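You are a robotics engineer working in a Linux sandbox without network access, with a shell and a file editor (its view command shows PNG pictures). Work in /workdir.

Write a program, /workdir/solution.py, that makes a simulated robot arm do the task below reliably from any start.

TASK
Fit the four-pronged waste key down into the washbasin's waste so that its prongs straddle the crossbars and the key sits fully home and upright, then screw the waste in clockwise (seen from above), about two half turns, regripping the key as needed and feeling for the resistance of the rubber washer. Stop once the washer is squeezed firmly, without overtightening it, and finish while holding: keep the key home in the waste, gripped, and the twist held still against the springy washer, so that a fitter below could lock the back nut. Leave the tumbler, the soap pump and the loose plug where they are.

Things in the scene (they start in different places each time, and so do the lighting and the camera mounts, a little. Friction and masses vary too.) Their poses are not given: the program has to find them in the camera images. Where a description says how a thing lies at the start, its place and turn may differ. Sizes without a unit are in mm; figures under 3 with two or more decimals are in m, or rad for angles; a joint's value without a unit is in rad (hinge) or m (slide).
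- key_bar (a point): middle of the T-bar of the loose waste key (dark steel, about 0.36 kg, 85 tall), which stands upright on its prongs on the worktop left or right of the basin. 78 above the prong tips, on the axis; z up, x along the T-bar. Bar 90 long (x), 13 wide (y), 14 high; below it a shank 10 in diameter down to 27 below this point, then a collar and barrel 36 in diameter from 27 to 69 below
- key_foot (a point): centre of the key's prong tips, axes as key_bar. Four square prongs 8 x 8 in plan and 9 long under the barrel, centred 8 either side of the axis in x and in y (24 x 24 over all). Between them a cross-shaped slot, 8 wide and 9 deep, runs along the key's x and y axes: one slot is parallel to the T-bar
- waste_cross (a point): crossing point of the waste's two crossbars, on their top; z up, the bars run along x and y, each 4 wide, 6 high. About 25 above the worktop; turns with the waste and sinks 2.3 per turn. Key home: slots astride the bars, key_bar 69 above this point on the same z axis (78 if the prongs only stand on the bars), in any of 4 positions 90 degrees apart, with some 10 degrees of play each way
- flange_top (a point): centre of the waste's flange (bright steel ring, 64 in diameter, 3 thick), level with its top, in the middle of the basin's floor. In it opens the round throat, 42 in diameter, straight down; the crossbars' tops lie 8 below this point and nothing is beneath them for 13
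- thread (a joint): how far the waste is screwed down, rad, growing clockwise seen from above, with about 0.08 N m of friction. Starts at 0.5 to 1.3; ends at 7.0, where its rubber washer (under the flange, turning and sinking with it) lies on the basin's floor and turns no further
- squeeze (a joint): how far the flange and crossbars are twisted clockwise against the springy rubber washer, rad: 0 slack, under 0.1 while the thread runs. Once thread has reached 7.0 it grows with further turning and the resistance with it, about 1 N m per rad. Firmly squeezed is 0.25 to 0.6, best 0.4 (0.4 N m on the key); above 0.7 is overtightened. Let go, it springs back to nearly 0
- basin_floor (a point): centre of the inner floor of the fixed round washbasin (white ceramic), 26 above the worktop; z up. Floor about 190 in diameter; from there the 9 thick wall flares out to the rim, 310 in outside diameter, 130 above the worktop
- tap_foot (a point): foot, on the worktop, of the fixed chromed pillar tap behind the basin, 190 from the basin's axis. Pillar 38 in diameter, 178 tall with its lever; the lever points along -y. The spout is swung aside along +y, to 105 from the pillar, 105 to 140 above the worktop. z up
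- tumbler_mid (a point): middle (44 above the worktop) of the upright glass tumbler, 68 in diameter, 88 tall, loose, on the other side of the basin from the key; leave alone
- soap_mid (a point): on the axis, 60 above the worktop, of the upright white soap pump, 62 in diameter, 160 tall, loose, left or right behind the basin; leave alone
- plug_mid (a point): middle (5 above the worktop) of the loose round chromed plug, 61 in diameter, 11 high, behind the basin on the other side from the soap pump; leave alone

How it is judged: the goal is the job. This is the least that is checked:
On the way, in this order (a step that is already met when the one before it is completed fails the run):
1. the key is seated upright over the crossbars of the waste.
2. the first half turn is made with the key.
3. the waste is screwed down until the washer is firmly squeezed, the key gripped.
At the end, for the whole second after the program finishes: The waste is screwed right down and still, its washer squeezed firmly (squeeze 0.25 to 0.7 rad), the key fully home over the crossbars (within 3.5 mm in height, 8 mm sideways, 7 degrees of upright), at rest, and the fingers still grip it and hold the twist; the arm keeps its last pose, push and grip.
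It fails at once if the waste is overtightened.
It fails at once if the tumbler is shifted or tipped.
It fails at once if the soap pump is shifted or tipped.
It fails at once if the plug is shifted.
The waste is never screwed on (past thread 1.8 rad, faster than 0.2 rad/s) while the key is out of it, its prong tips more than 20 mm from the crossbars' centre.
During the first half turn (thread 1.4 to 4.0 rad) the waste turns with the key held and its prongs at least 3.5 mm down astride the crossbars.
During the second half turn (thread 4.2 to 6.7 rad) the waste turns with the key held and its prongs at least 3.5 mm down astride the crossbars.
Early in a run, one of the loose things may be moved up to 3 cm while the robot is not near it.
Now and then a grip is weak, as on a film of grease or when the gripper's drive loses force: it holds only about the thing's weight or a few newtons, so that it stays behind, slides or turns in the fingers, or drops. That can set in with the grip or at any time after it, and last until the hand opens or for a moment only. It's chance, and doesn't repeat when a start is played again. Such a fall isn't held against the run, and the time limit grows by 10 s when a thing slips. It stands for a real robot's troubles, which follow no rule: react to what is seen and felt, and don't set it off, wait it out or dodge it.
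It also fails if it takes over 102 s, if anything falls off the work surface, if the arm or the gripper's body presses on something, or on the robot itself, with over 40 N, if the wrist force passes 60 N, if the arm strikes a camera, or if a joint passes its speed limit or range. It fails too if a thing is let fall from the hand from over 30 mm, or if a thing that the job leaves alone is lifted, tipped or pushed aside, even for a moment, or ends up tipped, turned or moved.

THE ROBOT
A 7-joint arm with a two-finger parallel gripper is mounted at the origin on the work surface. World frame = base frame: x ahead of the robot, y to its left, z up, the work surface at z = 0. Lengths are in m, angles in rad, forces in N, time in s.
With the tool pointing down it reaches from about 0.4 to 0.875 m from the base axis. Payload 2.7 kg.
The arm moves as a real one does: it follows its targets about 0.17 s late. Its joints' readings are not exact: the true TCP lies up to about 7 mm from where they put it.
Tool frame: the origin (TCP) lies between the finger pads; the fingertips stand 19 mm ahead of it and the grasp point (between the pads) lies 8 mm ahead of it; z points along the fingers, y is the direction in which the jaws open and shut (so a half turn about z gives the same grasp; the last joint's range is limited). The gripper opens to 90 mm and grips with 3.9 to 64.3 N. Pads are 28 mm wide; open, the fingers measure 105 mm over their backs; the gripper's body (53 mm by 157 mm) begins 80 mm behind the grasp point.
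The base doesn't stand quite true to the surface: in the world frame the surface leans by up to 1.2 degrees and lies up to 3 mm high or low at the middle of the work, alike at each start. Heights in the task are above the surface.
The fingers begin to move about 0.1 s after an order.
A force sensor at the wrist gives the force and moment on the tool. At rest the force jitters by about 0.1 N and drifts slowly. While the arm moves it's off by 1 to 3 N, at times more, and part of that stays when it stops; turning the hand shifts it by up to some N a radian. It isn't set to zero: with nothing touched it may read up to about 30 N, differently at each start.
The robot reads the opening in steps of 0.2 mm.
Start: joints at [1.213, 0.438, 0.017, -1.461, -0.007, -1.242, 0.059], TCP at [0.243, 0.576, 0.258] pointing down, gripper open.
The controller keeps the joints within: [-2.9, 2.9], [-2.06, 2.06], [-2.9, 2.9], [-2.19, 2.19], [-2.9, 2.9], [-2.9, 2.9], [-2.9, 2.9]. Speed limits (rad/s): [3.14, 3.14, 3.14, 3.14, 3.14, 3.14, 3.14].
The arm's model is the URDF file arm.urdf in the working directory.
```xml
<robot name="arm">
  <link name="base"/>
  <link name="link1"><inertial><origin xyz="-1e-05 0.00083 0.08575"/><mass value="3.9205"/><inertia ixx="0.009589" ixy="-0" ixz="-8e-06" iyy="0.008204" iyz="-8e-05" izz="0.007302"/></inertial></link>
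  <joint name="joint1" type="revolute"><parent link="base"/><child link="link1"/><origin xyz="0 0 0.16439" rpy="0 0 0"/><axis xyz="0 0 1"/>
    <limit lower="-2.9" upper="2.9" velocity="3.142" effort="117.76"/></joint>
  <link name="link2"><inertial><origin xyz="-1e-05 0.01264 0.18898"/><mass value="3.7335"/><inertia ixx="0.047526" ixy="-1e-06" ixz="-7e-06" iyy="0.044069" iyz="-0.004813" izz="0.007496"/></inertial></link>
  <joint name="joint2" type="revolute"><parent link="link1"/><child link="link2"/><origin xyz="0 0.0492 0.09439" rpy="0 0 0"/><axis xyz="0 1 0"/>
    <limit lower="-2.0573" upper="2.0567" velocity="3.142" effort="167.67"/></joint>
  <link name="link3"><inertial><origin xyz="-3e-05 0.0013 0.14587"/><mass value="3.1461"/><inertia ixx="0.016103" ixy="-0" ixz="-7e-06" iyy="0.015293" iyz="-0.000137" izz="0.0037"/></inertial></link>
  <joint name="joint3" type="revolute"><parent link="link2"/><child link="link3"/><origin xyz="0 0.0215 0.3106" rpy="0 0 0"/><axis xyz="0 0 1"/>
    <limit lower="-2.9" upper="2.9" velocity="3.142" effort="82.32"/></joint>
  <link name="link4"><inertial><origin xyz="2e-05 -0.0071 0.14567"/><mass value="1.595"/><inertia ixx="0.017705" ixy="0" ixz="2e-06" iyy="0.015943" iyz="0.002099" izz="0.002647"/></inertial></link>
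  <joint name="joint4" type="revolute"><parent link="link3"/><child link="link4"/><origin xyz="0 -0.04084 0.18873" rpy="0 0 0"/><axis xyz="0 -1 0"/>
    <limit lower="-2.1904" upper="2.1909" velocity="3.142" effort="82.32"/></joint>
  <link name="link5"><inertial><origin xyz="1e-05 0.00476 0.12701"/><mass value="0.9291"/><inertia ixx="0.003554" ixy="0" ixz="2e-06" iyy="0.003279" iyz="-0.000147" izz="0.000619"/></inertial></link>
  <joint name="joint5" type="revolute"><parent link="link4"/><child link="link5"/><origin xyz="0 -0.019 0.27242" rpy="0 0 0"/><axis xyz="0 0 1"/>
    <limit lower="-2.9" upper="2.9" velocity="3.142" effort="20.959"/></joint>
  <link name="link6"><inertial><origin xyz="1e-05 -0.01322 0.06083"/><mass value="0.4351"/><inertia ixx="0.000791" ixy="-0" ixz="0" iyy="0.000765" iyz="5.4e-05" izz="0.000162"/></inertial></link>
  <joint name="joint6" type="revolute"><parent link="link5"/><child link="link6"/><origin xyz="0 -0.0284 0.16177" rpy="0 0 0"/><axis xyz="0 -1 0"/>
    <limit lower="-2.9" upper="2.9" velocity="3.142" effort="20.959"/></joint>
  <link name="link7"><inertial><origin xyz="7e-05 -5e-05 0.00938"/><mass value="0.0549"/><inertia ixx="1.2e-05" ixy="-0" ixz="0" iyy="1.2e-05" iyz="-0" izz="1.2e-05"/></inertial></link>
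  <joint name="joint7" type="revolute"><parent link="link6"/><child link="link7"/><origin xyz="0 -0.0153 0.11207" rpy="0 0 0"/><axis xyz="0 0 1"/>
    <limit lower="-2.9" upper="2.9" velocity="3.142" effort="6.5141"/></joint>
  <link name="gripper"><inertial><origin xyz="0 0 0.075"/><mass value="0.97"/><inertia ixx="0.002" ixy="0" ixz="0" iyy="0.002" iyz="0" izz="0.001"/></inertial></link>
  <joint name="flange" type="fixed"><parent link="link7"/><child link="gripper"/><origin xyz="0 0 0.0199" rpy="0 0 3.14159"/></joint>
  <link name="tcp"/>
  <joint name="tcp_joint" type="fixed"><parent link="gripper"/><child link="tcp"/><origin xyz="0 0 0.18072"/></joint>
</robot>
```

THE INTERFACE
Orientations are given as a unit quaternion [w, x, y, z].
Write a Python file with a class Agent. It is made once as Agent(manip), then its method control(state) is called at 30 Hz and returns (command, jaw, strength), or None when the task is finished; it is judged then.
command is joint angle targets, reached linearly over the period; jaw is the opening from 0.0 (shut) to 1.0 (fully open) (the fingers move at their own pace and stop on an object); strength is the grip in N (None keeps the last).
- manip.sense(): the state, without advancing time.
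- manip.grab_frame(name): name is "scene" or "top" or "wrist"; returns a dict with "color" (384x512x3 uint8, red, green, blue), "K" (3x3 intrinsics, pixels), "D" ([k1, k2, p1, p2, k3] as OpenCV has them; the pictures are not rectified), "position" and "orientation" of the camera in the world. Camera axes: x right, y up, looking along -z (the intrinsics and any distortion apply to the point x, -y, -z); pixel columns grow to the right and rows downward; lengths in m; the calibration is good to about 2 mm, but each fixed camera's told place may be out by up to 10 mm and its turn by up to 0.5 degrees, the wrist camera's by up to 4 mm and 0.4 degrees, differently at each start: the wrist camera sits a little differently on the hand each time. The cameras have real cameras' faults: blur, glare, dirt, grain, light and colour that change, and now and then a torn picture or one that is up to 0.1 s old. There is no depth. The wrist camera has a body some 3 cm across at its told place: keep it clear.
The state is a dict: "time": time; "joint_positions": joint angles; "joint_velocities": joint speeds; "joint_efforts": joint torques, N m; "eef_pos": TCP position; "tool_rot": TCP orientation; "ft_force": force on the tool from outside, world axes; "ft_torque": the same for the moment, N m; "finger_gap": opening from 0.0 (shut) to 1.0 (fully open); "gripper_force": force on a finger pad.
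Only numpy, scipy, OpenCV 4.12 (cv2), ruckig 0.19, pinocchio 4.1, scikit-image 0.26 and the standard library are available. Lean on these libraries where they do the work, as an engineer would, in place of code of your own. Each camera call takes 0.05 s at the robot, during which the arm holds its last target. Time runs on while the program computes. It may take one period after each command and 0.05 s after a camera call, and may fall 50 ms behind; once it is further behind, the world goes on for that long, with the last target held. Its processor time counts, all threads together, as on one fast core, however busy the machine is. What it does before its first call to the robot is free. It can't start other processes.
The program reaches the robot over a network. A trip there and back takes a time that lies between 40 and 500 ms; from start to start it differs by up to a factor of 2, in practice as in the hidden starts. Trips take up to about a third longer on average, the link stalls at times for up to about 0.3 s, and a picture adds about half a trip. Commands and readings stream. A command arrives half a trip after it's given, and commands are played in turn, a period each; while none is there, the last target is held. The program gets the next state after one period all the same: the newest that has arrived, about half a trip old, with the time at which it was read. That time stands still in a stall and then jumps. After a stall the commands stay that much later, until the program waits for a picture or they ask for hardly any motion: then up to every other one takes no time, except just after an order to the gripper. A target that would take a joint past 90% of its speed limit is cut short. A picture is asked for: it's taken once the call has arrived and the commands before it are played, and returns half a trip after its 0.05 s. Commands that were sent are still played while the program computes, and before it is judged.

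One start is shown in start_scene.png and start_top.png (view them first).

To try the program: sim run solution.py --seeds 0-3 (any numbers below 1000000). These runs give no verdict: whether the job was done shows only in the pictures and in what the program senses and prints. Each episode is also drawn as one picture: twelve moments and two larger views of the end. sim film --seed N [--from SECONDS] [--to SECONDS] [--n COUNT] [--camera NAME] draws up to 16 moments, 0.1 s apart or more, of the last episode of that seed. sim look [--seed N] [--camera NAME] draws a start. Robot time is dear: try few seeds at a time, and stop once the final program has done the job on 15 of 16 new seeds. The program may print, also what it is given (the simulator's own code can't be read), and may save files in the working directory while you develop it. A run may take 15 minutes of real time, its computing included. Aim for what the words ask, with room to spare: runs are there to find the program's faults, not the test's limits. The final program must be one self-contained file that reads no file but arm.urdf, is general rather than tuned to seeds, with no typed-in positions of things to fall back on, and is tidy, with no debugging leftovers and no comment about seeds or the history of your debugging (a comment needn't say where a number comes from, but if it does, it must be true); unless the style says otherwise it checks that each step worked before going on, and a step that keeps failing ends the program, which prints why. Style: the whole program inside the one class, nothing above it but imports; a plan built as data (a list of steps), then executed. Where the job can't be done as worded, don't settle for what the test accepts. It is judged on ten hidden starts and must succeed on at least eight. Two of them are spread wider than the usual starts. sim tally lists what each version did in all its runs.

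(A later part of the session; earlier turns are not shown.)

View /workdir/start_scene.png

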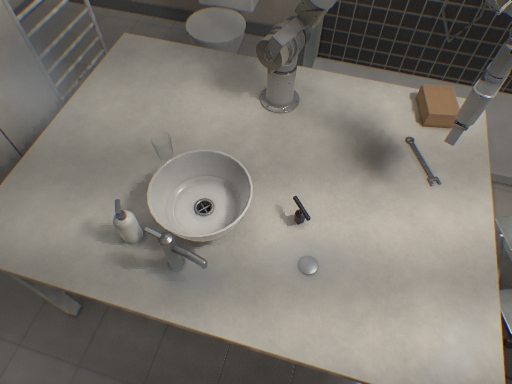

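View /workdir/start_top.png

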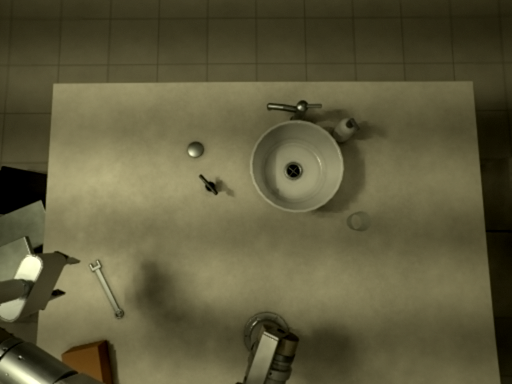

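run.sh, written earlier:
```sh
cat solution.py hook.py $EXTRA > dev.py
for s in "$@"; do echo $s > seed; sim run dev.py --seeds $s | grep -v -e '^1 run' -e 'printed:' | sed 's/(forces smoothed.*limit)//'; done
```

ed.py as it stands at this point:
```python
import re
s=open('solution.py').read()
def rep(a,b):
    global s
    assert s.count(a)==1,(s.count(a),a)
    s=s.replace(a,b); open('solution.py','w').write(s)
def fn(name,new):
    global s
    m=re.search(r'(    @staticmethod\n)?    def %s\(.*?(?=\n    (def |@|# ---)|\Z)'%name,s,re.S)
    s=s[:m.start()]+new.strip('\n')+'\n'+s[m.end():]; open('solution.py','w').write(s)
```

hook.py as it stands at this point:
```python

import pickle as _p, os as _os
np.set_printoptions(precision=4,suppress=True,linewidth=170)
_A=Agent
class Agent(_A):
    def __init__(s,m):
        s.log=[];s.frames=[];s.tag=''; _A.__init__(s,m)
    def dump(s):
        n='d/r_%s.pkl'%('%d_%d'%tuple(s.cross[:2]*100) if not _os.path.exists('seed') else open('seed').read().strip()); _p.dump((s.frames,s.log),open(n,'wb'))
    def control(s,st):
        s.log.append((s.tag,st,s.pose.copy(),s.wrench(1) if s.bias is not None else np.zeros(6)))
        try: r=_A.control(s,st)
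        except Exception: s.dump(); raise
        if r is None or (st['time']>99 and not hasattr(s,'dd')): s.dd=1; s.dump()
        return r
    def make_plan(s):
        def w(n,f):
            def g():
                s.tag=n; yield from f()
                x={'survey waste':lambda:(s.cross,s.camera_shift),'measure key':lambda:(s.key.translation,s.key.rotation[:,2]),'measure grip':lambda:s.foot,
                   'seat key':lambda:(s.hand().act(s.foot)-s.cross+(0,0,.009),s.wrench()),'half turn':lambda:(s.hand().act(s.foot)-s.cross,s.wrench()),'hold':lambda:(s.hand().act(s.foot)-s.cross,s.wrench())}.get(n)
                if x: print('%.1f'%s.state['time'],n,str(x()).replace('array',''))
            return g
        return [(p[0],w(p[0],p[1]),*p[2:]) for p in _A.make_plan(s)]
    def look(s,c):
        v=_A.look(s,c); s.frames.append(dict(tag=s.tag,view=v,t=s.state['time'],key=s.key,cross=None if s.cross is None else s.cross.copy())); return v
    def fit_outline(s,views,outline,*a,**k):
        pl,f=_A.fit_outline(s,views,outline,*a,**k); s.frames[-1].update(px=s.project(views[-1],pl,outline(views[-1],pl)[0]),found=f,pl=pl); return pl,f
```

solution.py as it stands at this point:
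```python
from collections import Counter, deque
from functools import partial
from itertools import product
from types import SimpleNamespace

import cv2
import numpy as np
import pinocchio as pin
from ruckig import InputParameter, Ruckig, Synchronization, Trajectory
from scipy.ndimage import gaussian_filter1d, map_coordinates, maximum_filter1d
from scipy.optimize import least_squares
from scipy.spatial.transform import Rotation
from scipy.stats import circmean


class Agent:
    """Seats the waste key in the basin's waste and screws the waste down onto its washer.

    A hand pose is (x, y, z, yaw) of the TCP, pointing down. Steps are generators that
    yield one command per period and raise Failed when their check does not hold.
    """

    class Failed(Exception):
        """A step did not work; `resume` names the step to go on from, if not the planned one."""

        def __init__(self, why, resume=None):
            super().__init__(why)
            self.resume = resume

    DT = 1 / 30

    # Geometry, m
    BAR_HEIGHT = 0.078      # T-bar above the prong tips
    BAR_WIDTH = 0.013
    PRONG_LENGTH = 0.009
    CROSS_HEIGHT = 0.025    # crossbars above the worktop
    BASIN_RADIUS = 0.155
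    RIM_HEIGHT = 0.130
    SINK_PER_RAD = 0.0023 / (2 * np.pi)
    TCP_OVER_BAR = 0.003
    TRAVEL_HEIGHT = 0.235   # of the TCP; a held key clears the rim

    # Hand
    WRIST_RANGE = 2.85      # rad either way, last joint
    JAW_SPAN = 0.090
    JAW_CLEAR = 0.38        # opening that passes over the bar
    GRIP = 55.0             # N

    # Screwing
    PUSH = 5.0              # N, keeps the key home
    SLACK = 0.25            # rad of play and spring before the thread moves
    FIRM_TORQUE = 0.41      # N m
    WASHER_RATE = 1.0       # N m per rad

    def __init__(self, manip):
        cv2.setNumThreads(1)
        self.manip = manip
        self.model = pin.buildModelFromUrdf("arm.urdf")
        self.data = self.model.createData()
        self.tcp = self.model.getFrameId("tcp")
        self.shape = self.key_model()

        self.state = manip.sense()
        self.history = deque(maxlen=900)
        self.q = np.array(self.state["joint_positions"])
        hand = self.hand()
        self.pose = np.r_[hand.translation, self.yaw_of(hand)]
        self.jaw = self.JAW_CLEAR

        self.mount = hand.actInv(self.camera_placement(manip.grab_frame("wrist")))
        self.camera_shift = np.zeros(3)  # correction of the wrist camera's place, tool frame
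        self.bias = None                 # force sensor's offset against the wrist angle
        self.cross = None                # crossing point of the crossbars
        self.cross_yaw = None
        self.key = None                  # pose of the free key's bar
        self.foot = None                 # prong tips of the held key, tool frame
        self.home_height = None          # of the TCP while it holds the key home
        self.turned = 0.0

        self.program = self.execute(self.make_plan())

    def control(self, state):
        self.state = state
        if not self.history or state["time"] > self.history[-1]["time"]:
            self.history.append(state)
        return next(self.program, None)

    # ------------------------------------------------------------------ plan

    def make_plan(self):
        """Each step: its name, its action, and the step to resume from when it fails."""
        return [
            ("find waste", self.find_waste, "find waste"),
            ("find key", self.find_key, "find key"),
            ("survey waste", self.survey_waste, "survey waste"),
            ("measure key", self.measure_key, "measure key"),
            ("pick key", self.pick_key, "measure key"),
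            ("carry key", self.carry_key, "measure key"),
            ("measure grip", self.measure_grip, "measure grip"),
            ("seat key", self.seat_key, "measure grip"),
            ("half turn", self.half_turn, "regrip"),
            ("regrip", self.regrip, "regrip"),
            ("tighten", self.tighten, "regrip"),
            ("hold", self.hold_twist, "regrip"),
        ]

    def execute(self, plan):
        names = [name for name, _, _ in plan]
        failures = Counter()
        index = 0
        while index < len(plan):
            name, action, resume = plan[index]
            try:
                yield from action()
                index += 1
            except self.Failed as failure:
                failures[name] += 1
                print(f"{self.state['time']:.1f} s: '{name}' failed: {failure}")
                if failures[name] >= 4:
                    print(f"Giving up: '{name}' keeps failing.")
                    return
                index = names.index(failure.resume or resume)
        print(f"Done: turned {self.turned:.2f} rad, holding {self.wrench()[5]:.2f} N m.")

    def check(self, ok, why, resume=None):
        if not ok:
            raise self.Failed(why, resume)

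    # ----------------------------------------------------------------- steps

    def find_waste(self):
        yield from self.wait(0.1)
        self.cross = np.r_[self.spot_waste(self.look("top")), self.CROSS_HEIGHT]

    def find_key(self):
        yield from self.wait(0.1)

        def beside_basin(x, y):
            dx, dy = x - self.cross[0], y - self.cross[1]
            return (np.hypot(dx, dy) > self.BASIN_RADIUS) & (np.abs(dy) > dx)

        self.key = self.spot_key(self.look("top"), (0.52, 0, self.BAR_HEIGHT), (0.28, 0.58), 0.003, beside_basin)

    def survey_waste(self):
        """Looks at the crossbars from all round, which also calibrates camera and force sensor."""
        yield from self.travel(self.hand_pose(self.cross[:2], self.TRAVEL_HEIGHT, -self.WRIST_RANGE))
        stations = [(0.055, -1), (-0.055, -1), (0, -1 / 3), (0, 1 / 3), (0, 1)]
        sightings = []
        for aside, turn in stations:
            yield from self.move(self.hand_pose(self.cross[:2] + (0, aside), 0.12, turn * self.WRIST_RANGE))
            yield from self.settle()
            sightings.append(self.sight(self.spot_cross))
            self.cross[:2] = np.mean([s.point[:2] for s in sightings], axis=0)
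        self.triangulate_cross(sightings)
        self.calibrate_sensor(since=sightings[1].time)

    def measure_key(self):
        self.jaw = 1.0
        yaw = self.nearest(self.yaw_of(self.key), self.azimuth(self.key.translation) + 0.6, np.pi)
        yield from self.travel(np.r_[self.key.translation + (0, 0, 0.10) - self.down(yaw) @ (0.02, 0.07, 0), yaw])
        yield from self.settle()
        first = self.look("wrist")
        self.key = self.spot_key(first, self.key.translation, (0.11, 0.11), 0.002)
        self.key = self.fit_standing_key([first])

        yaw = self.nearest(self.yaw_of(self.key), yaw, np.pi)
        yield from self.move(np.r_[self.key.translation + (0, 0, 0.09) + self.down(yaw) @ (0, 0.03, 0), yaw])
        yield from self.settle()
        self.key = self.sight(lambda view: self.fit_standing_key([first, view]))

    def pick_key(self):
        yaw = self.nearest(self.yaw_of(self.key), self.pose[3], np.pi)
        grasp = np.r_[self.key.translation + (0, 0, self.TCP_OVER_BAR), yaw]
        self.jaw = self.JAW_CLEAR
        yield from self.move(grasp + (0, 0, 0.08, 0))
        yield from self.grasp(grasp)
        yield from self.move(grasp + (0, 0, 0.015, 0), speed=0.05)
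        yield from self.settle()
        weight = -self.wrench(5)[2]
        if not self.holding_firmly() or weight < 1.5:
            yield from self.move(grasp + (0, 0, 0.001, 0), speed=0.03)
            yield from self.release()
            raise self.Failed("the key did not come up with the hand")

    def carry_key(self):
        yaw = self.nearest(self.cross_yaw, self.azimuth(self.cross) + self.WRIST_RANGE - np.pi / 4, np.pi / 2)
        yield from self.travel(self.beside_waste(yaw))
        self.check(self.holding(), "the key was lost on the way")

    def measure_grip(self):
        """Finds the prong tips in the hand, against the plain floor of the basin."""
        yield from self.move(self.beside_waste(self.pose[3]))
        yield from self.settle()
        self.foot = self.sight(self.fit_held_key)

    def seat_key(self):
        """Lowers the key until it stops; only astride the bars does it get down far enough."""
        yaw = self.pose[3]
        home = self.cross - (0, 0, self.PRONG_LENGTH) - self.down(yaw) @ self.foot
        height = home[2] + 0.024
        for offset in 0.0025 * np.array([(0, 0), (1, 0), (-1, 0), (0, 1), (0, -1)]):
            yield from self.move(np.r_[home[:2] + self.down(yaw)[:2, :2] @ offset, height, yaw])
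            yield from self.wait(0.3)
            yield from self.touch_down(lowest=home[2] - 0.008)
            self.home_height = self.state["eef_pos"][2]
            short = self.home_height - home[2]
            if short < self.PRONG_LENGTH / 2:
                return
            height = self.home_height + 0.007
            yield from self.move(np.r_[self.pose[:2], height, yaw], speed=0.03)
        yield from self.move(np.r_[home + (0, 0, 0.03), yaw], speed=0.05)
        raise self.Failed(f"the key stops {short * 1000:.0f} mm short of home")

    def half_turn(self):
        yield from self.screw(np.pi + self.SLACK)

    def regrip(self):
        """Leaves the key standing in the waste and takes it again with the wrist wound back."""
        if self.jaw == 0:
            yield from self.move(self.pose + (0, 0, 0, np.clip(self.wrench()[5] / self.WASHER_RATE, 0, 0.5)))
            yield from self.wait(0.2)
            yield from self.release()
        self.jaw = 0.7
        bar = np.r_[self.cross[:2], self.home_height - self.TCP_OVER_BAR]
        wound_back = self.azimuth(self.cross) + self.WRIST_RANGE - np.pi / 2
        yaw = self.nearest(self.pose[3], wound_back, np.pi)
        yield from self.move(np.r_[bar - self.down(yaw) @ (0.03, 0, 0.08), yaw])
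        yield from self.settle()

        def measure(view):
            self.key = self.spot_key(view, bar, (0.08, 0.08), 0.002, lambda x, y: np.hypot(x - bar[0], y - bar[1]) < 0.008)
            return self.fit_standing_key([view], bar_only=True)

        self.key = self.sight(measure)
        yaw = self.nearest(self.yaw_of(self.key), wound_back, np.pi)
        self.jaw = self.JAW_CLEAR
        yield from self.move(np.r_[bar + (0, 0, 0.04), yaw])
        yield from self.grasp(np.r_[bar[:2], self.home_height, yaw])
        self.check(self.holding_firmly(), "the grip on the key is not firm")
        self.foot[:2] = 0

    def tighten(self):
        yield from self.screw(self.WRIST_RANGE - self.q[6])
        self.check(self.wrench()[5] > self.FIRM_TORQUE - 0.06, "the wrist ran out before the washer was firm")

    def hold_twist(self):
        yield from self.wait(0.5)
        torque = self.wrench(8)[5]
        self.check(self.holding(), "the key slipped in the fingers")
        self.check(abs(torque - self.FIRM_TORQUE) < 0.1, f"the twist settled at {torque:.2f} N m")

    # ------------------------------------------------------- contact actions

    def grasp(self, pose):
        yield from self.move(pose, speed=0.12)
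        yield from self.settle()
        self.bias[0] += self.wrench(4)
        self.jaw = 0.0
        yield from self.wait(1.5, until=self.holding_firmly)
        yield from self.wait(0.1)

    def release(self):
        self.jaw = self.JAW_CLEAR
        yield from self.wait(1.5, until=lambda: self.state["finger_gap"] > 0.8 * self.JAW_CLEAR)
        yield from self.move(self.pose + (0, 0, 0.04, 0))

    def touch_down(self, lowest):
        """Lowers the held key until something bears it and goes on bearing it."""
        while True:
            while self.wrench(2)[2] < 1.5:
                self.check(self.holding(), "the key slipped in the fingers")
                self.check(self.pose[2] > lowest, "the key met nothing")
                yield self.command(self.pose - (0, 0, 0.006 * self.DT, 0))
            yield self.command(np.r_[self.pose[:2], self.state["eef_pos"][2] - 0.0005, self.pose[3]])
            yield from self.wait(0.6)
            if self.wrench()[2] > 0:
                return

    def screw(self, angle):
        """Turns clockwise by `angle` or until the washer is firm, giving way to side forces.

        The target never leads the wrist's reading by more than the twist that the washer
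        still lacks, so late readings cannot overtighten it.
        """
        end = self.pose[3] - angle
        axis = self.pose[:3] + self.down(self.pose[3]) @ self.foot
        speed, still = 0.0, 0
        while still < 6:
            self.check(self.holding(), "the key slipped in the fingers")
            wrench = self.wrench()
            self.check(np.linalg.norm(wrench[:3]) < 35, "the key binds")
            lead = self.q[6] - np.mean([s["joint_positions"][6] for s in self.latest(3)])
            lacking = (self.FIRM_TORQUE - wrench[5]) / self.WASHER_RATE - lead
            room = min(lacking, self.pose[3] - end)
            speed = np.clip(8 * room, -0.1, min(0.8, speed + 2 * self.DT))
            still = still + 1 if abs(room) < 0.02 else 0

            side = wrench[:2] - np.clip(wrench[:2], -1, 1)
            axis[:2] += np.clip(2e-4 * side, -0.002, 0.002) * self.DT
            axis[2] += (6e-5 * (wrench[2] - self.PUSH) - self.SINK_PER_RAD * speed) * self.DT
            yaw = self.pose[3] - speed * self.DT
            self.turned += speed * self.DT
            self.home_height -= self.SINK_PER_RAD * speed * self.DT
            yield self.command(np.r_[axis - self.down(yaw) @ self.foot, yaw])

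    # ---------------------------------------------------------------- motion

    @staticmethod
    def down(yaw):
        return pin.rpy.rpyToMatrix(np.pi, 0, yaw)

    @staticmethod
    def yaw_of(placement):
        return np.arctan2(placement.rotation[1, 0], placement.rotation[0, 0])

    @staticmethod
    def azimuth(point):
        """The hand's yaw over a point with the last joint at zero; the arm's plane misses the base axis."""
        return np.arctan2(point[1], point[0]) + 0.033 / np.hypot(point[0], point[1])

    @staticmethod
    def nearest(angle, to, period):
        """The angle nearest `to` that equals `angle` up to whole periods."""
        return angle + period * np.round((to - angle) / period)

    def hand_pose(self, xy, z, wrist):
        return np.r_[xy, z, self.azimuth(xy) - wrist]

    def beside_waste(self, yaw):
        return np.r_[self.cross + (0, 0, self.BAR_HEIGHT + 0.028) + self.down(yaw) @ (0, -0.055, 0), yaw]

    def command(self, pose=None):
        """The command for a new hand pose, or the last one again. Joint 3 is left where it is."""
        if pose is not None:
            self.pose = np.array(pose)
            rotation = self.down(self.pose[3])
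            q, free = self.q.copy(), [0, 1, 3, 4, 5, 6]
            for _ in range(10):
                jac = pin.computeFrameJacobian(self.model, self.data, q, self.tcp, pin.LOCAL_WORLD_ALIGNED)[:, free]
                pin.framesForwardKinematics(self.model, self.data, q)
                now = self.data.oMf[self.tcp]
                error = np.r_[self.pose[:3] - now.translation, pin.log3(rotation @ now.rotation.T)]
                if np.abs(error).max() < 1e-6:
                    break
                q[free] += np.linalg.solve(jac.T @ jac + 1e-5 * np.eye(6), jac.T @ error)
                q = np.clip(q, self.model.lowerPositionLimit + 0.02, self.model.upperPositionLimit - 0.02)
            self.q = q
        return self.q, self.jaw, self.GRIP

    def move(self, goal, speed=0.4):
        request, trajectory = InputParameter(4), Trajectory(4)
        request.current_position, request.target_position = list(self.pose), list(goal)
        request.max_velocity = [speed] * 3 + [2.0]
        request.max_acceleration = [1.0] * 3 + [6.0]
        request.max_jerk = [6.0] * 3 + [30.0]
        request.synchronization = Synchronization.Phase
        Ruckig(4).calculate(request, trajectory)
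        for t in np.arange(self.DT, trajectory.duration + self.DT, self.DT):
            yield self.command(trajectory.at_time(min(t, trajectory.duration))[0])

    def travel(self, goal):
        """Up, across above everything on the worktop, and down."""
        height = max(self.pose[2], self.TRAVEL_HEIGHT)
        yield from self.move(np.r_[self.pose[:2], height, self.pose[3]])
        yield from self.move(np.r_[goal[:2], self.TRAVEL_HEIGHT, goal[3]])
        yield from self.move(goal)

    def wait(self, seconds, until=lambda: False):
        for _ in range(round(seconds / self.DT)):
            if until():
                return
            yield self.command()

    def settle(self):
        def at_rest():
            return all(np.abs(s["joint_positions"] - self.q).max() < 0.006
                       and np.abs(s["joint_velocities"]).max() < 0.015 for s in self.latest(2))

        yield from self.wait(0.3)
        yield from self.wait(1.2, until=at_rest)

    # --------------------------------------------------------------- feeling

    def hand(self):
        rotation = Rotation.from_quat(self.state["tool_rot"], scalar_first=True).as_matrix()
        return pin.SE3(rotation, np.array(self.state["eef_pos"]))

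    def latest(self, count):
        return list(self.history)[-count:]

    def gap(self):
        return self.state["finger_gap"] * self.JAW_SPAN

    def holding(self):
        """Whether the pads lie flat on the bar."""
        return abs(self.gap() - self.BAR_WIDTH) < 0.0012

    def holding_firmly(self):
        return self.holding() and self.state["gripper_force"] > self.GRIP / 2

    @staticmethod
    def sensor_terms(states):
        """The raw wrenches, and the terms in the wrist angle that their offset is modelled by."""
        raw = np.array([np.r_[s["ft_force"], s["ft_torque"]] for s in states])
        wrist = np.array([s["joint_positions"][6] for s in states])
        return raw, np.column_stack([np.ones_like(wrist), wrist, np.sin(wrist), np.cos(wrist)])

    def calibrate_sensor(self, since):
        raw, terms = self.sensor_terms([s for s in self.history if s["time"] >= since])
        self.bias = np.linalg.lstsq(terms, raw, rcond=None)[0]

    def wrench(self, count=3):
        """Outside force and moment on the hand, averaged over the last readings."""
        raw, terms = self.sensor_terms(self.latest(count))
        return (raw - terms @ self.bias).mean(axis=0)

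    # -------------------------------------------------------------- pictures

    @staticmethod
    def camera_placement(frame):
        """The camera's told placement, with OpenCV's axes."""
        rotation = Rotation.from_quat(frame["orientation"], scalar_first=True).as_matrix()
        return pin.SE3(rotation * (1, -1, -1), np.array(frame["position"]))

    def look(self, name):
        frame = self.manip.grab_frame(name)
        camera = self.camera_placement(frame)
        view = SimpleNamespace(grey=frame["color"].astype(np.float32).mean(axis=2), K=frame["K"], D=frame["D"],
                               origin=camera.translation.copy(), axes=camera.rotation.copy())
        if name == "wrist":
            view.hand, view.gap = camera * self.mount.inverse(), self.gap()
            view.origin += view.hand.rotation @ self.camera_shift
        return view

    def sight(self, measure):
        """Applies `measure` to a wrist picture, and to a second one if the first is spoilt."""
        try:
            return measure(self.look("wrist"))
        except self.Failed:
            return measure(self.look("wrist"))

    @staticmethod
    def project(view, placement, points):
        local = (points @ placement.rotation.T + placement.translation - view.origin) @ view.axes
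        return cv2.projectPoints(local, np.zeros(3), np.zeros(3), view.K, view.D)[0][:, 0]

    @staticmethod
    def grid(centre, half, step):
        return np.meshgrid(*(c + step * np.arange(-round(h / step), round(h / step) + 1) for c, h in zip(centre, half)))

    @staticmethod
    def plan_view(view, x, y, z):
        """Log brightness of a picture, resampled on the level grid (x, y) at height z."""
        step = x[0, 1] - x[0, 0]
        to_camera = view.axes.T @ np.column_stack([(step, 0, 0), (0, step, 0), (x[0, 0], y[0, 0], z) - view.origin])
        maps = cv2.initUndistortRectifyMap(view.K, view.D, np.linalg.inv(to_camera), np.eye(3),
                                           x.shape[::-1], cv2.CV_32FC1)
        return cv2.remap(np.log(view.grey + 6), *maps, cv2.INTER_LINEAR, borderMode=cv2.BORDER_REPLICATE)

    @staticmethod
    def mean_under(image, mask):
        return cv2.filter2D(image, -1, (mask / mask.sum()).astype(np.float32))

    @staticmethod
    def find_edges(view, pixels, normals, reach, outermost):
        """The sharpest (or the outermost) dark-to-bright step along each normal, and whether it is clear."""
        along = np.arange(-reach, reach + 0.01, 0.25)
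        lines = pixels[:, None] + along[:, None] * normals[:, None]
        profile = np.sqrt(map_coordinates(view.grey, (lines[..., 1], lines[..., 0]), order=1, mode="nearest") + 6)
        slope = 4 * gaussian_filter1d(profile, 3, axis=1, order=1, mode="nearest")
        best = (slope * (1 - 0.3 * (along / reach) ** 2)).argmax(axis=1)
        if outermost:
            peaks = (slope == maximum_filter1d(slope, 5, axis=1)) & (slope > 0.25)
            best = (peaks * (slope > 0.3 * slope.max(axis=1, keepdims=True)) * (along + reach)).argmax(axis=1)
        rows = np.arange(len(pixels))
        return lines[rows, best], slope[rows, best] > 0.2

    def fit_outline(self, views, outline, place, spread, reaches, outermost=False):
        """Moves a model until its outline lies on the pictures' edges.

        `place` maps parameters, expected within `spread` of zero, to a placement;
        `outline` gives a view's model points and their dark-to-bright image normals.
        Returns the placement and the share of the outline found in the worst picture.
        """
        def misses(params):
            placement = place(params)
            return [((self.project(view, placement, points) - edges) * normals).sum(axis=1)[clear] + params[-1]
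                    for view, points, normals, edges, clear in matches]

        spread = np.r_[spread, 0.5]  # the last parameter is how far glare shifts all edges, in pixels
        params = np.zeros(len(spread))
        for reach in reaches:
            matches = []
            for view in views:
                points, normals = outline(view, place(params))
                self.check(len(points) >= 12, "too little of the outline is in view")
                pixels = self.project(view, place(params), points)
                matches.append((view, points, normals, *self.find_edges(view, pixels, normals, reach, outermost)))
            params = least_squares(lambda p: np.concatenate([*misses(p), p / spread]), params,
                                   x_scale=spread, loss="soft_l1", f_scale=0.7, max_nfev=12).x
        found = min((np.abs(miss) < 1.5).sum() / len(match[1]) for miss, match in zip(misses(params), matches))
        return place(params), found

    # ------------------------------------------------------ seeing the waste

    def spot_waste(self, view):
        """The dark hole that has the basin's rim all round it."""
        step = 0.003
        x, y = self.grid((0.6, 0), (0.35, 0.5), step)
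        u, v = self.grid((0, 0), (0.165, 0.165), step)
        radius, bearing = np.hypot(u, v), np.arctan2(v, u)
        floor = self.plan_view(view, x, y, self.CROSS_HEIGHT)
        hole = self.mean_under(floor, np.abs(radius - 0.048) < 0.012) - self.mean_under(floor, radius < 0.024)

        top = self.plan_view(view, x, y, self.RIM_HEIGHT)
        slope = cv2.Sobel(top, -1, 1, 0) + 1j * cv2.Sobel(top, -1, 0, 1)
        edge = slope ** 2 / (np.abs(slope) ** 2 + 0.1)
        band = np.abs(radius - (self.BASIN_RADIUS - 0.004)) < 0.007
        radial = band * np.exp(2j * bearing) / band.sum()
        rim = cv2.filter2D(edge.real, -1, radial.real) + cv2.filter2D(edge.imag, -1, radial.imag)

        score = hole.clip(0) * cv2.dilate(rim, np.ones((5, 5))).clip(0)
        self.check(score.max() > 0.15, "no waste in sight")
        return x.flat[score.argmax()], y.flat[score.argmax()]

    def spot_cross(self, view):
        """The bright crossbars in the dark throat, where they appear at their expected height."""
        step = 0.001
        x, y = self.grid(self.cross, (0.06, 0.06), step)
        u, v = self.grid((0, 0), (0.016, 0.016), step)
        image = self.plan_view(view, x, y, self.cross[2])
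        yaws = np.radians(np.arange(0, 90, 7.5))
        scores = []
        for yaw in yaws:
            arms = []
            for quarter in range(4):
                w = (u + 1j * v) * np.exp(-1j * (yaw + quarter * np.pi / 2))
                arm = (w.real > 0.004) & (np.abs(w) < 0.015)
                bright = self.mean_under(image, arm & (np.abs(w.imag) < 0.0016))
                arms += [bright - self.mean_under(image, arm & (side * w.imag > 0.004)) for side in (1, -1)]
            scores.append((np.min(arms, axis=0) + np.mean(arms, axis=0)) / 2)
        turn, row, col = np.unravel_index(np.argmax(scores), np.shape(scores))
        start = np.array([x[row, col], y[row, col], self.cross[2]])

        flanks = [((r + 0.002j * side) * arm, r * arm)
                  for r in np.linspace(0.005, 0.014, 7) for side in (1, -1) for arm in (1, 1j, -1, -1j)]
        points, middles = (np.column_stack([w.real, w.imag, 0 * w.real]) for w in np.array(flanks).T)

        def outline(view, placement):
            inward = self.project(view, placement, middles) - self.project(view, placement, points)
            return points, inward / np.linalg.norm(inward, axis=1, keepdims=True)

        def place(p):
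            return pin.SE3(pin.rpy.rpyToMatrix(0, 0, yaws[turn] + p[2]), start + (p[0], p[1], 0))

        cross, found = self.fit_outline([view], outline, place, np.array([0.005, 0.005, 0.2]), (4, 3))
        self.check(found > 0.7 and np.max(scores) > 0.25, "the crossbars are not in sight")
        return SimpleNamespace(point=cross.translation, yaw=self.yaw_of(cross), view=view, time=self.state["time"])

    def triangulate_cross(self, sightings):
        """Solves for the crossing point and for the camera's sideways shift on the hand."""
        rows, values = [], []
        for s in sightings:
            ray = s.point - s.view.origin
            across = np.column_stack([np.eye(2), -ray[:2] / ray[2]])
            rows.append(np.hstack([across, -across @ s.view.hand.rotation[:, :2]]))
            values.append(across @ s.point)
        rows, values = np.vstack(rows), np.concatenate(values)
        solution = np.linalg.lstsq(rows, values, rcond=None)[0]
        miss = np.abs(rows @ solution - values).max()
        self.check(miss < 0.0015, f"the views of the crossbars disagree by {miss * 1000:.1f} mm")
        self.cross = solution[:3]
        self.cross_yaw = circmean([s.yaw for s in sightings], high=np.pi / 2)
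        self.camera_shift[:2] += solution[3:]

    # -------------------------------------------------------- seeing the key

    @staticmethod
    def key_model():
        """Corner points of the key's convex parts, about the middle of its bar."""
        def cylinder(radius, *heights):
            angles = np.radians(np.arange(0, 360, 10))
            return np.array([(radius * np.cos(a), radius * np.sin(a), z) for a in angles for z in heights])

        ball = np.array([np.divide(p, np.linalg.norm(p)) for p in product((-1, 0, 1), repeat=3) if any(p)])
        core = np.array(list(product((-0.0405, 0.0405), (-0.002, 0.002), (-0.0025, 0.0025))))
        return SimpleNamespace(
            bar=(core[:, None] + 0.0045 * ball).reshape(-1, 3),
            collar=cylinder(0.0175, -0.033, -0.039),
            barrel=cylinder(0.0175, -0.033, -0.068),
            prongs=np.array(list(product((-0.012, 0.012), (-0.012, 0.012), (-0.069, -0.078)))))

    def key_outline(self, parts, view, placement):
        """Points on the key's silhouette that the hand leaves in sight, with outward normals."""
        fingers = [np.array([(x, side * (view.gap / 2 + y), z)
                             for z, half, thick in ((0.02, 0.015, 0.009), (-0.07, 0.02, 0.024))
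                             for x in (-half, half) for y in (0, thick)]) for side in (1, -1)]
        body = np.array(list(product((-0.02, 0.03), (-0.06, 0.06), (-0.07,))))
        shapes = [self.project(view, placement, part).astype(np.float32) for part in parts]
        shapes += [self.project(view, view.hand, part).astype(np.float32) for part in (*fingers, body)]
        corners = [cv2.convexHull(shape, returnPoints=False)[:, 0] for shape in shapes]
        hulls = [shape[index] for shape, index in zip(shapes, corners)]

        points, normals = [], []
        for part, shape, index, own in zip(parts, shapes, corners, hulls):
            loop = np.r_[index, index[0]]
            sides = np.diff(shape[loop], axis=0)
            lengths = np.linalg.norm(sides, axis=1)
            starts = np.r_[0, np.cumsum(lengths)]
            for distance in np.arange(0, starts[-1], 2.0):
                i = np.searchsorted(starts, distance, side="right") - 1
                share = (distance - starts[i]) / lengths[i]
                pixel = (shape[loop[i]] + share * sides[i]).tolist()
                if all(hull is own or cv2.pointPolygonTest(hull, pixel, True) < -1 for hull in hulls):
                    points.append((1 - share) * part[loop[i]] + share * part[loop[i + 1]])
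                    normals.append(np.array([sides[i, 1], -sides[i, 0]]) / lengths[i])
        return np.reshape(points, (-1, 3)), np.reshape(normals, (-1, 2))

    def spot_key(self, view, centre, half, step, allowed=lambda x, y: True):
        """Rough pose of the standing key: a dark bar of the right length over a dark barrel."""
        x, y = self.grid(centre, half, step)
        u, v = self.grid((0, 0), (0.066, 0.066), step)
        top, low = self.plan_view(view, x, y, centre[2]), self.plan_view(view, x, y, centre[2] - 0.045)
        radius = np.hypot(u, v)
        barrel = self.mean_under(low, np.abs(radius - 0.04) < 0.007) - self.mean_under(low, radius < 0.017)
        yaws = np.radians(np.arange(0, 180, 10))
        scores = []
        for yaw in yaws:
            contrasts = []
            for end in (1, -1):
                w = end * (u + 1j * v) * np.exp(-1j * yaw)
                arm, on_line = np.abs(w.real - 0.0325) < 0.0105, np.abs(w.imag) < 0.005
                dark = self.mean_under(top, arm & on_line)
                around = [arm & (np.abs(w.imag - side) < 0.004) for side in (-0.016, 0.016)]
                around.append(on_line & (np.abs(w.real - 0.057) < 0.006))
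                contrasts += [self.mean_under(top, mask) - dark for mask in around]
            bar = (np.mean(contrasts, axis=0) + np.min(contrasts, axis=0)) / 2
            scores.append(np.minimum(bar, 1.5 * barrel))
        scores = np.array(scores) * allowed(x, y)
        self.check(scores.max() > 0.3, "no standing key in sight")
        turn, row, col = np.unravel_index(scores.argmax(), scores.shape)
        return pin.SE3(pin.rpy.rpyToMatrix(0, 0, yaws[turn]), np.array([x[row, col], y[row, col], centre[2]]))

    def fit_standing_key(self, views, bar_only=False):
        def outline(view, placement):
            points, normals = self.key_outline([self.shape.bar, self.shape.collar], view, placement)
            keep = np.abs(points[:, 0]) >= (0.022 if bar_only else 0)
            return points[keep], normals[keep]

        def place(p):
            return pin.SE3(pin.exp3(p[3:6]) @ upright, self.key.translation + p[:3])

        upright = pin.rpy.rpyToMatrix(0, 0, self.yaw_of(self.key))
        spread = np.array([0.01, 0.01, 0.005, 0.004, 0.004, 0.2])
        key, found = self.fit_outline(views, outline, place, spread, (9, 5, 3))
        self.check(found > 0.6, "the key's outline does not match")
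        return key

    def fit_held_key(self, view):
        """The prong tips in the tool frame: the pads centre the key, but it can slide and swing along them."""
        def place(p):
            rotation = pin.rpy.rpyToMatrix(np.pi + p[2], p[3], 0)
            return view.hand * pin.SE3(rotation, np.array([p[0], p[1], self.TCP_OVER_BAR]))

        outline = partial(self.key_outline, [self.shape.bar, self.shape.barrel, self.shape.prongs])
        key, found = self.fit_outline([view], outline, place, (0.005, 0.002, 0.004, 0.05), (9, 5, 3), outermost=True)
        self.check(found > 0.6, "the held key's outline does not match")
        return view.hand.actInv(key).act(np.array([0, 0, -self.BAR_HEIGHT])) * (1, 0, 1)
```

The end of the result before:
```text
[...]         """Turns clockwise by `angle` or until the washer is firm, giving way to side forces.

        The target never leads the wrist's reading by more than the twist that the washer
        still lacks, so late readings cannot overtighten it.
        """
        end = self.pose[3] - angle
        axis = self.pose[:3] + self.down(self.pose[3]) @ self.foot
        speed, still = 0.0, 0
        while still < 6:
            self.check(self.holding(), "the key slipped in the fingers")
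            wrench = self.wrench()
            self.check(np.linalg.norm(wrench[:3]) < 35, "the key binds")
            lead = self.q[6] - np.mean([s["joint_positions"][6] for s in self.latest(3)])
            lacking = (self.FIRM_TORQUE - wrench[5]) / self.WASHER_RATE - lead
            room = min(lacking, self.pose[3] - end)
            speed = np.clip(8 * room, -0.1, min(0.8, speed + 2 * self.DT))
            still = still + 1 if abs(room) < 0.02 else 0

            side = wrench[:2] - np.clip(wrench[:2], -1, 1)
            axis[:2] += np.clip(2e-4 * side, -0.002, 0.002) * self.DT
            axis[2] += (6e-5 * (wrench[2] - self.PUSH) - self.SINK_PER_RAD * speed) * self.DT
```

```bash
cd /workdir; cp solution.py v2.py; python3 - <<'E'
from ed import *
import ed
def rm(name):
    m=re.search(r'(    @staticmethod\n)?    def %s\(.*?(?=    (def [a-z_]+\(self|@|# ---)|\Z)'%name,ed.s,re.S)
    rep(m.group(0),'')
rm('measure_grip'); rm('beside_waste'); rm('fit_held_key')
rep("from functools import partial\n","")
rep(", maximum_filter1d\n","\n")
rep('''normals, reach, outermost):
        """The sharpest (or the outermost) dark-to-bright step along each normal, and whether it is clear."""''','''normals, reach):
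        """The sharpest dark-to-bright step along each normal, and whether it is a clear one."""''')
rep(re.search(r'        if outermost:\n.*\n.*\n',ed.s).group(0),'')
rep(", outermost=False","");rep("reach, outermost)","reach)")
rep('''            ("measure grip", self.measure_grip, "measure grip"),\n''','')
rep('self.seat_key, "measure grip"','self.seat_key, "measure key"')
rep("        self.foot = None                 # prong tips of the held key, tool frame\n","")
rep("        self.home_height = None          # of the TCP while it holds the key home\n","")
rep("offset against the wrist angle","offset against the hand's heading")
rep("self.shape = ","self.key_parts = ")
fn('key_model','''
    @staticmethod
    def key_model():
        """Corner points of the rounded bar and of the collar; the barrel mirrors its surroundings."""
        ball = np.array([np.divide(p, np.linalg.norm(p)) for p in product((-1, 0, 1), repeat=3) if any(p)])
        core = np.array(list(product((-0.0405, 0.0405), (-0.002, 0.002), (-0.0025, 0.0025))))
        bar = (core[:, None] + 0.0045 * ball).reshape(-1, 3)
        collar = np.array([(0.0175 * np.cos(a), 0.0175 * np.sin(a), z)
                           for a in np.radians(np.arange(0, 360, 10)) for z in (-0.033, -0.039)])
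        return [bar, collar]
''')
rep("def key_outline(self, parts, view","def key_outline(self, view")
rep("for part in parts]","for part in self.key_parts]"); rep("zip(parts,","zip(self.key_parts,")
fn('fit_standing_key','''
    def fit_standing_key(self, views, guess):
        """The key's exact pose. Against the dark waste only the ends of its bar stand out."""
        hidden = 0.022 if self.from_waste(guess.translation) < 0.04 else 0

        def outline(view, placement):
            points, normals = self.key_outline(view, placement)
            keep = np.abs(points[:, 0]) >= hidden
            return points[keep], normals[keep]

        def place(p):
            return pin.SE3(pin.rpy.rpyToMatrix(p[3], p[4], self.yaw_of(guess) + p[5]), guess.translation + p[:3])

        key, found = self.fit_outline(views, outline, place, (0.01, 0.01, 0.005, 0.01, 0.01, 0.2), (9, 5, 3))
        self.check(found > 0.6, "the key's outline does not match")
        return key
''')
rep("np.array([0.005, 0.005, 0.2])","(0.005, 0.005, 0.2)")
rep("TRAVEL_HEIGHT = 0.235   # of the TCP; a held key clears the rim","TRAVEL_HEIGHT = 0.26    # of the TCP; a held key clears the rim and the soap pump")
fn('measure_key','''
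    def measure_key(self):
        """Measures the standing key from either side of its bar."""
        yield from self.release()
        self.jaw = 1.0
        yaw = self.nearest(self.yaw_of(self.key), self.azimuth(self.key.translation) + 0.6, np.pi)
        yield from self.travel(np.r_[self.key.translation - self.down(yaw) @ (0.05, 0.04, 0.115), yaw])
        yield from self.settle()
        first = self.look("wrist")
        self.key = self.fit_standing_key([first], self.spot_key(first, self.key.translation, (0.11, 0.11), 0.002))

        yaw = self.nearest(self.yaw_of(self.key), (yaw + self.azimuth(self.key.translation)) / 2, np.pi)
        yield from self.move(np.r_[self.key.translation - self.down(yaw) @ (0.05, -0.06, 0.115), yaw])
        yield from self.settle()
        self.key = self.sight(lambda view: self.fit_standing_key([first, view], self.key))
''')
fn('pick_key','''
    def pick_key(self):
        """Grips the bar straight above the barrel, lifts a little and feels for the key's weight."""
        yaw = self.nearest(self.yaw_of(self.key), self.pose[3], np.pi)
        along = self.down(yaw)[:, 0]
        point = self.key.translation + along * (along @ self.key.rotation @ (0, 0, -0.045))
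        grasp = np.r_[point + (0, 0, self.TCP_OVER_BAR), yaw]
        self.jaw = self.JAW_CLEAR
        yield from self.move(grasp + (0, 0, 0.09, 0))
        yield from self.grasp(grasp)
        yield from self.move(grasp + (0, 0, 0.015, 0), speed=0.05)
        yield from self.settle()
        self.check(self.holding() and self.wrench(5)[2] < -1.5, "the key did not come up with the hand")
        if not self.holding_firmly():
            yield from self.touch_down(lowest=grasp[2] - 0.005)
            raise self.Failed("the grip lost its force")
''')
fn('carry_key','''
    def carry_key(self):
        """Brings the key over the waste, slots in line with the crossbars and the wrist wound back."""
        yaw = self.nearest(self.cross_yaw, self.azimuth(self.cross) + self.WRIST_RANGE - np.pi / 4, np.pi / 2)
        for command in self.travel(np.r_[self.home() + (0, 0, 0.038), yaw]):
            if self.holding():
                self.key = self.key_below_hand()
            yield command
        self.check(self.holding(), "the key was lost on the way")
''')
fn('seat_key','''
    def seat_key(self):
        """Lowers the key until it stops; only astride the bars does it get down far enough."""
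        home, yaw = self.home(), self.pose[3]
        for offset in 0.0025 * np.array([(0, 0), (1, 0), (-1, 0), (0, 1), (0, -1)]):
            yield from self.move(np.r_[home[:2] + self.down(yaw)[:2, :2] @ offset, self.pose[2:]])
            yield from self.wait(0.4)
            self.key = self.key_below_hand()
            yield from self.touch_down(lowest=home[2] - 0.008, slow_below=home[2] + 0.018)
            stop = self.state["eef_pos"][2]
            short = stop - home[2]
            if short < self.PRONG_LENGTH / 2:
                return
            on_the_bars = abs(short - self.PRONG_LENGTH) < 0.003
            if not on_the_bars:
                break
            yield from self.rise_to(stop + 0.007, speed=0.03)
        yield from self.set_key_aside(stop + 0.025)
        raise self.Failed(f"the key stopped {short * 1000:.0f} mm short of home")
''')
fn('half_turn','''
    def half_turn(self):
        yield from self.screw(np.pi + self.SLACK)
        self.check(self.wrench(8)[5] > 0.03, "the thread's drag is not felt")
''')
fn('regrip','''
    def regrip(self):
        """Lets the key stand, sees that it is home, and takes it again with the wrist wound back."""
        if self.jaw == 0:
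            yield from self.settle()
            twist = np.clip(self.wrench()[5] / self.WASHER_RATE, 0, 0.5)
            yield from self.move(self.pose + (0, 0, 0, min(twist, self.q[6] + self.WRIST_RANGE)))
            yield from self.wait(0.3)
        yield from self.release()
        self.jaw = 1.0
        bar = self.home() - (0, 0, self.TCP_OVER_BAR)
        wound_back = self.azimuth(bar) + self.WRIST_RANGE - np.pi / 2
        yaw = self.nearest(self.pose[3], wound_back, np.pi)
        yield from self.move(np.r_[bar - self.down(yaw) @ (0.03, 0, 0.08), yaw])
        yield from self.settle()

        def measure(view):
            guess = self.spot_key(view, bar, (0.08, 0.08), 0.002, lambda x, y: self.from_waste((x, y)) < 0.012)
            return self.fit_standing_key([view], guess)

        self.key = self.sight(measure)
        off = self.key.translation - bar
        self.check(abs(off[2]) < 0.005 and np.hypot(*off[:2]) < 0.008, "the key is not home", resume="measure key")
        yaw = self.nearest(self.yaw_of(self.key), wound_back, np.pi)
        self.jaw = self.JAW_CLEAR
        yield from self.move(np.r_[bar + (0, 0, 0.04), yaw])
        yield from self.grasp(np.r_[self.home(), yaw])
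''')
fn('hold_twist','''
    def hold_twist(self):
        yield from self.wait(0.5)
        torque = self.wrench(8)[5]
        self.check(self.holding_firmly(), "the grip on the key is not firm")
        self.check(abs(self.state["eef_pos"][2] - self.home()[2]) < 0.003, "the hand is not at the height of home")
        self.check(abs(torque - self.FIRM_TORQUE) < 0.08, f"the twist settled at {torque:.2f} N m")
''')
rep('''until=self.holding_firmly)
        yield from self.wait(0.1)
''','''until=self.holding_firmly)
        self.check(self.holding_firmly(), "the grip on the key is not firm")
''')
fn('release','''
    def release(self):
        """Opens a shut hand and lifts it clear of the bar."""
        if self.jaw == 0:
            self.jaw = self.JAW_CLEAR
            yield from self.wait(1.5, until=lambda: self.state["finger_gap"] > 0.8 * self.JAW_CLEAR)
            yield from self.rise_to(self.pose[2] + 0.04)

    def set_key_aside(self, height):
        """Stands the key on the basin's floor for a fresh grip, and reads the crossbars' turn again."""
        yield from self.rise_to(height, speed=0.05)
        yield from self.move(self.pose + (0, 0.06, 0, 0), speed=0.1)
        yield from self.settle()
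        self.key = self.key_below_hand()
        yield from self.touch_down(lowest=self.home()[2])
        yield from self.release()
        yield from self.move(np.r_[self.home() + (0, 0, 0.06), self.nearest(0, self.azimuth(self.cross), np.pi)])
        yield from self.settle()
        self.cross_yaw = self.sight(self.spot_cross).yaw
''')
rep("self.nearest(0, self.azimuth(self.cross), np.pi)]","0]")
rep("def touch_down(self, lowest):","def touch_down(self, lowest, slow_below=0.0):")
rep("                yield self.command(self.pose - (0, 0, 0.006 * self.DT, 0))","                speed = 0.006 if self.pose[2] < slow_below else 0.012\n                yield self.command(self.pose - (0, 0, speed * self.DT, 0))")
fn('screw','''
    def screw(self, angle):
        """Turns clockwise by `angle` or until the washer is firm, giving way to side forces.

        The target never leads the wrist's reading by more than the twist that the washer
        still lacks, so late readings cannot overtighten it.
        """
        end = self.pose[3] - angle
        speed, still = 0.0, 0
        deadline = self.state["time"] + 25
        while still < 4:
            wrench = self.wrench()
            self.check(self.holding(), "the key turned in the fingers")
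            self.check(self.state["eef_pos"][2] > self.home()[2] - 0.005, "the fingers slid down the key")
            self.check(np.linalg.norm(wrench[:3]) < 35, "the key binds")
            self.check(self.state["time"] < deadline, "the turn does not come to an end")

            lead = self.q[6] - np.mean([s["joint_positions"][6] for s in self.latest(3)])
            room = min((self.FIRM_TORQUE - wrench[5]) / self.WASHER_RATE - lead, self.pose[3] - end)
            speed = np.clip(8 * room, -0.1, min(0.8, speed + 2 * self.DT))
            still = still + 1 if abs(room) < 0.02 and abs(lead) < 0.04 else 0

            give = np.clip(2e-4 * (wrench[:2] - np.clip(wrench[:2], -1, 1)), -0.002, 0.002)
            sink = self.SINK_PER_RAD * speed
            self.turned += speed * self.DT
            self.cross[2] -= sink * self.DT
            yield self.command(self.pose + np.r_[give, 6e-5 * (wrench[2] - self.PUSH) - sink, -speed] * self.DT)

    # ---------------------------------------------------------------- places

    def home(self):
        """The TCP's position when it holds the key fully home."""
        return self.cross + (0, 0, self.BAR_HEIGHT - self.PRONG_LENGTH + self.TCP_OVER_BAR)

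    def from_waste(self, point):
        return np.hypot(point[0] - self.cross[0], point[1] - self.cross[1])

    def key_below_hand(self):
        """Where the key would stand if it left the hand now."""
        hand = self.hand()
        in_basin = self.from_waste(hand.translation) < self.BASIN_RADIUS
        height = self.cross[2] + self.BAR_HEIGHT - (0 if in_basin else self.CROSS_HEIGHT)
        return pin.SE3(pin.rpy.rpyToMatrix(0, 0, self.yaw_of(hand)), np.r_[hand.translation[:2], height])
''')
fn('travel','''
    def rise_to(self, height, speed=0.4):
        yield from self.move(np.r_[self.pose[:2], height, self.pose[3]], speed)

    def travel(self, goal):
        """Up, across and down; above everything on the worktop unless the way stays inside the basin."""
        inside = max(self.from_waste(self.pose), self.from_waste(goal)) < 0.6 * self.BASIN_RADIUS
        height = max(self.pose[2], goal[2]) if inside else self.TRAVEL_HEIGHT
        yield from self.rise_to(height)
        yield from self.move(np.r_[goal[:2], height, goal[3]])
        yield from self.move(goal)
''')
fn('command','''
    def solve_joints(self, pose):
        """Inverse kinematics with joint 3 left alone. At a joint limit the hand tilts rather than misses."""
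        lower, upper = self.model.lowerPositionLimit + 0.02, self.model.upperPositionLimit - 0.02
        weights = np.array([1, 1, 1, 0.03, 0.03, 0.03])
        q, free = self.q.copy(), np.arange(7) != 2
        for _ in range(10):
            jacobian = pin.computeFrameJacobian(self.model, self.data, q, self.tcp, pin.LOCAL_WORLD_ALIGNED)
            pin.framesForwardKinematics(self.model, self.data, q)
            now = self.data.oMf[self.tcp]
            error = np.r_[pose[:3] - now.translation, pin.log3(self.down(pose[3]) @ now.rotation.T)]
            if np.abs(error).max() < 1e-6:
                break
            q[free] += np.linalg.lstsq(weights[:, None] * jacobian[:, free], weights * error, rcond=None)[0]
            free &= (lower <= q) & (q <= upper)
            q = np.clip(q, lower, upper)
        return q

    def command(self, pose=None):
        """The command for a new hand pose, or the last one again."""
        if pose is not None:
            self.pose = np.array(pose)
            self.q = self.solve_joints(self.pose)
        return self.q, self.jaw, self.GRIP
''')
fn('sensor_terms','''
    @staticmethod
    def sensor_terms(states):
        """The raw wrenches, and the terms in the hand's heading that their offset is modelled by."""
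        raw = np.array([np.r_[s["ft_force"], s["ft_torque"]] for s in states])
        heading = Rotation.from_quat([s["tool_rot"] for s in states], scalar_first=True).as_matrix()[:, :2, 0]
        return raw, np.column_stack([np.ones(len(states)), heading])
''')
open('solution.py','w').write(ed.s.rstrip()+'\n')
h=open('hook.py').read()
h=h.replace(",'measure grip':lambda:s.foot",",'regrip':lambda:s.key.translation-s.cross-(0,0,.069)").replace("s.hand().act(s.foot)-s.cross+(0,0,.009)","s.hand().translation-s.home()").replace("s.hand().act(s.foot)-s.cross","s.hand().translation-s.home()")
open('hook.py','w').write(h)
E
grep -n "foot\|home_height\|outermost\|self.shape" solution.py; python3 - <<'E'
from solution import *
import pickle
f0=pickle.load(open('d/start_9152.pkl','rb'))
a=Agent(SimpleNamespace(sense=lambda:f0['st'],grab_frame=lambda n:f0[n]))
for xy,z in [((.33,.2),.08),((.28,.18),.2),((.62,.5),.26),((.5,0),.1)]:
    Q=np.array([c[0] for c in a.travel(a.hand_pose(xy,z,1))]); t=a.data.oMf[a.tcp]; print(a.q.round(2),t.translation.round(4),t.rotation[:,2].round(3),np.abs(np.diff(Q,axis=0)).max()*30)
E
bash run.sh 15 23 
```

```text
seed 15: ran (59.18 s, 0.66 s of it while the program computed)
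  peaks : {'wrist_N': 17.64, 'joint_speed': 0.69}
    14.6 survey waste (([ 0.536 , -0.0057,  0.0321]), ([0.0002, 0.0041, 0.    ]))
    21.5 measure key (([0.4813, 0.222 , 0.088 ]), ([-0.019 , -0.0011,  0.9998]))
    34.6 seat key (([ 0.0006, -0.0002,  0.0015]), ([-3.7613,  0.0135, 14.0951,  0.0432,  0.9233, -0.0007]))
    43.2 half turn (([0.0003, 0.0005, 0.0021]), ([ 4.4986, -0.9066, -0.8934, -0.2008, -1.2628,  0.0919]))
    50.7 regrip [-0.0023 -0.      0.002 ]
    57.7 hold (([-0.0001,  0.0001, -0.0011]), ([-1.1506,  0.2995,  4.8227, -0.0809,  0.2097,  0.4105]))
    Done: turned 6.52 rad, holding 0.41 N m.
seed 15 drawn, picture: /workdir/pics/film_12_15.png
seed 23: ran (59.26 s, 0.88 s of it while the program computed)
  peaks : {'wrist_N': 16.28, 'joint_speed': 0.76}
    14.3 survey waste (([0.5967, 0.0698, 0.035 ]), ([ 0.0014, -0.0006,  0.    ]))
    21.4 measure key (([ 0.4895, -0.2532,  0.0849]), ([-0.0506,  0.0001,  0.9987]))
    34.7 seat key (([0.0008, 0.0001, 0.0014]), ([-3.0988,  0.4111, 11.3356,  0.0408,  0.7448, -0.0089]))
    42.1 half turn (([-0.0001,  0.0002,  0.0017]), ([ 4.6021, -2.5997,  6.517 , -0.8599, -1.3672,  0.0924]))
    49.5 regrip [-0.0018 -0.0002  0.0025]
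    57.8 hold (([0.    , 0.0002, 0.0001]), ([-1.7224, -0.3122,  4.8628,  0.0647,  0.2807,  0.403 ]))
    Done: turned 6.69 rad, holding 0.40 N m.
seed 23 drawn, picture: /workdir/pics/film_13_23.png
Traceback (most recent call last):
  File "<stdin>", line 6, in <module>
  File "/workdir/solution.py", line 402, in travel
    inside = max(self.from_waste(self.pose), self.from_waste(goal)) < 0.6 * self.BASIN_RADIUS
                 ~~~~~~~~~~~~~~~^^^^^^^^^^^
  File "/workdir/solution.py", line 330, in from_waste
    return np.hypot(point[0] - self.cross[0], point[1] - self.cross[1])
                               ~~~~~~~~~~^^^
TypeError: 'NoneType' object is not subscriptable
```

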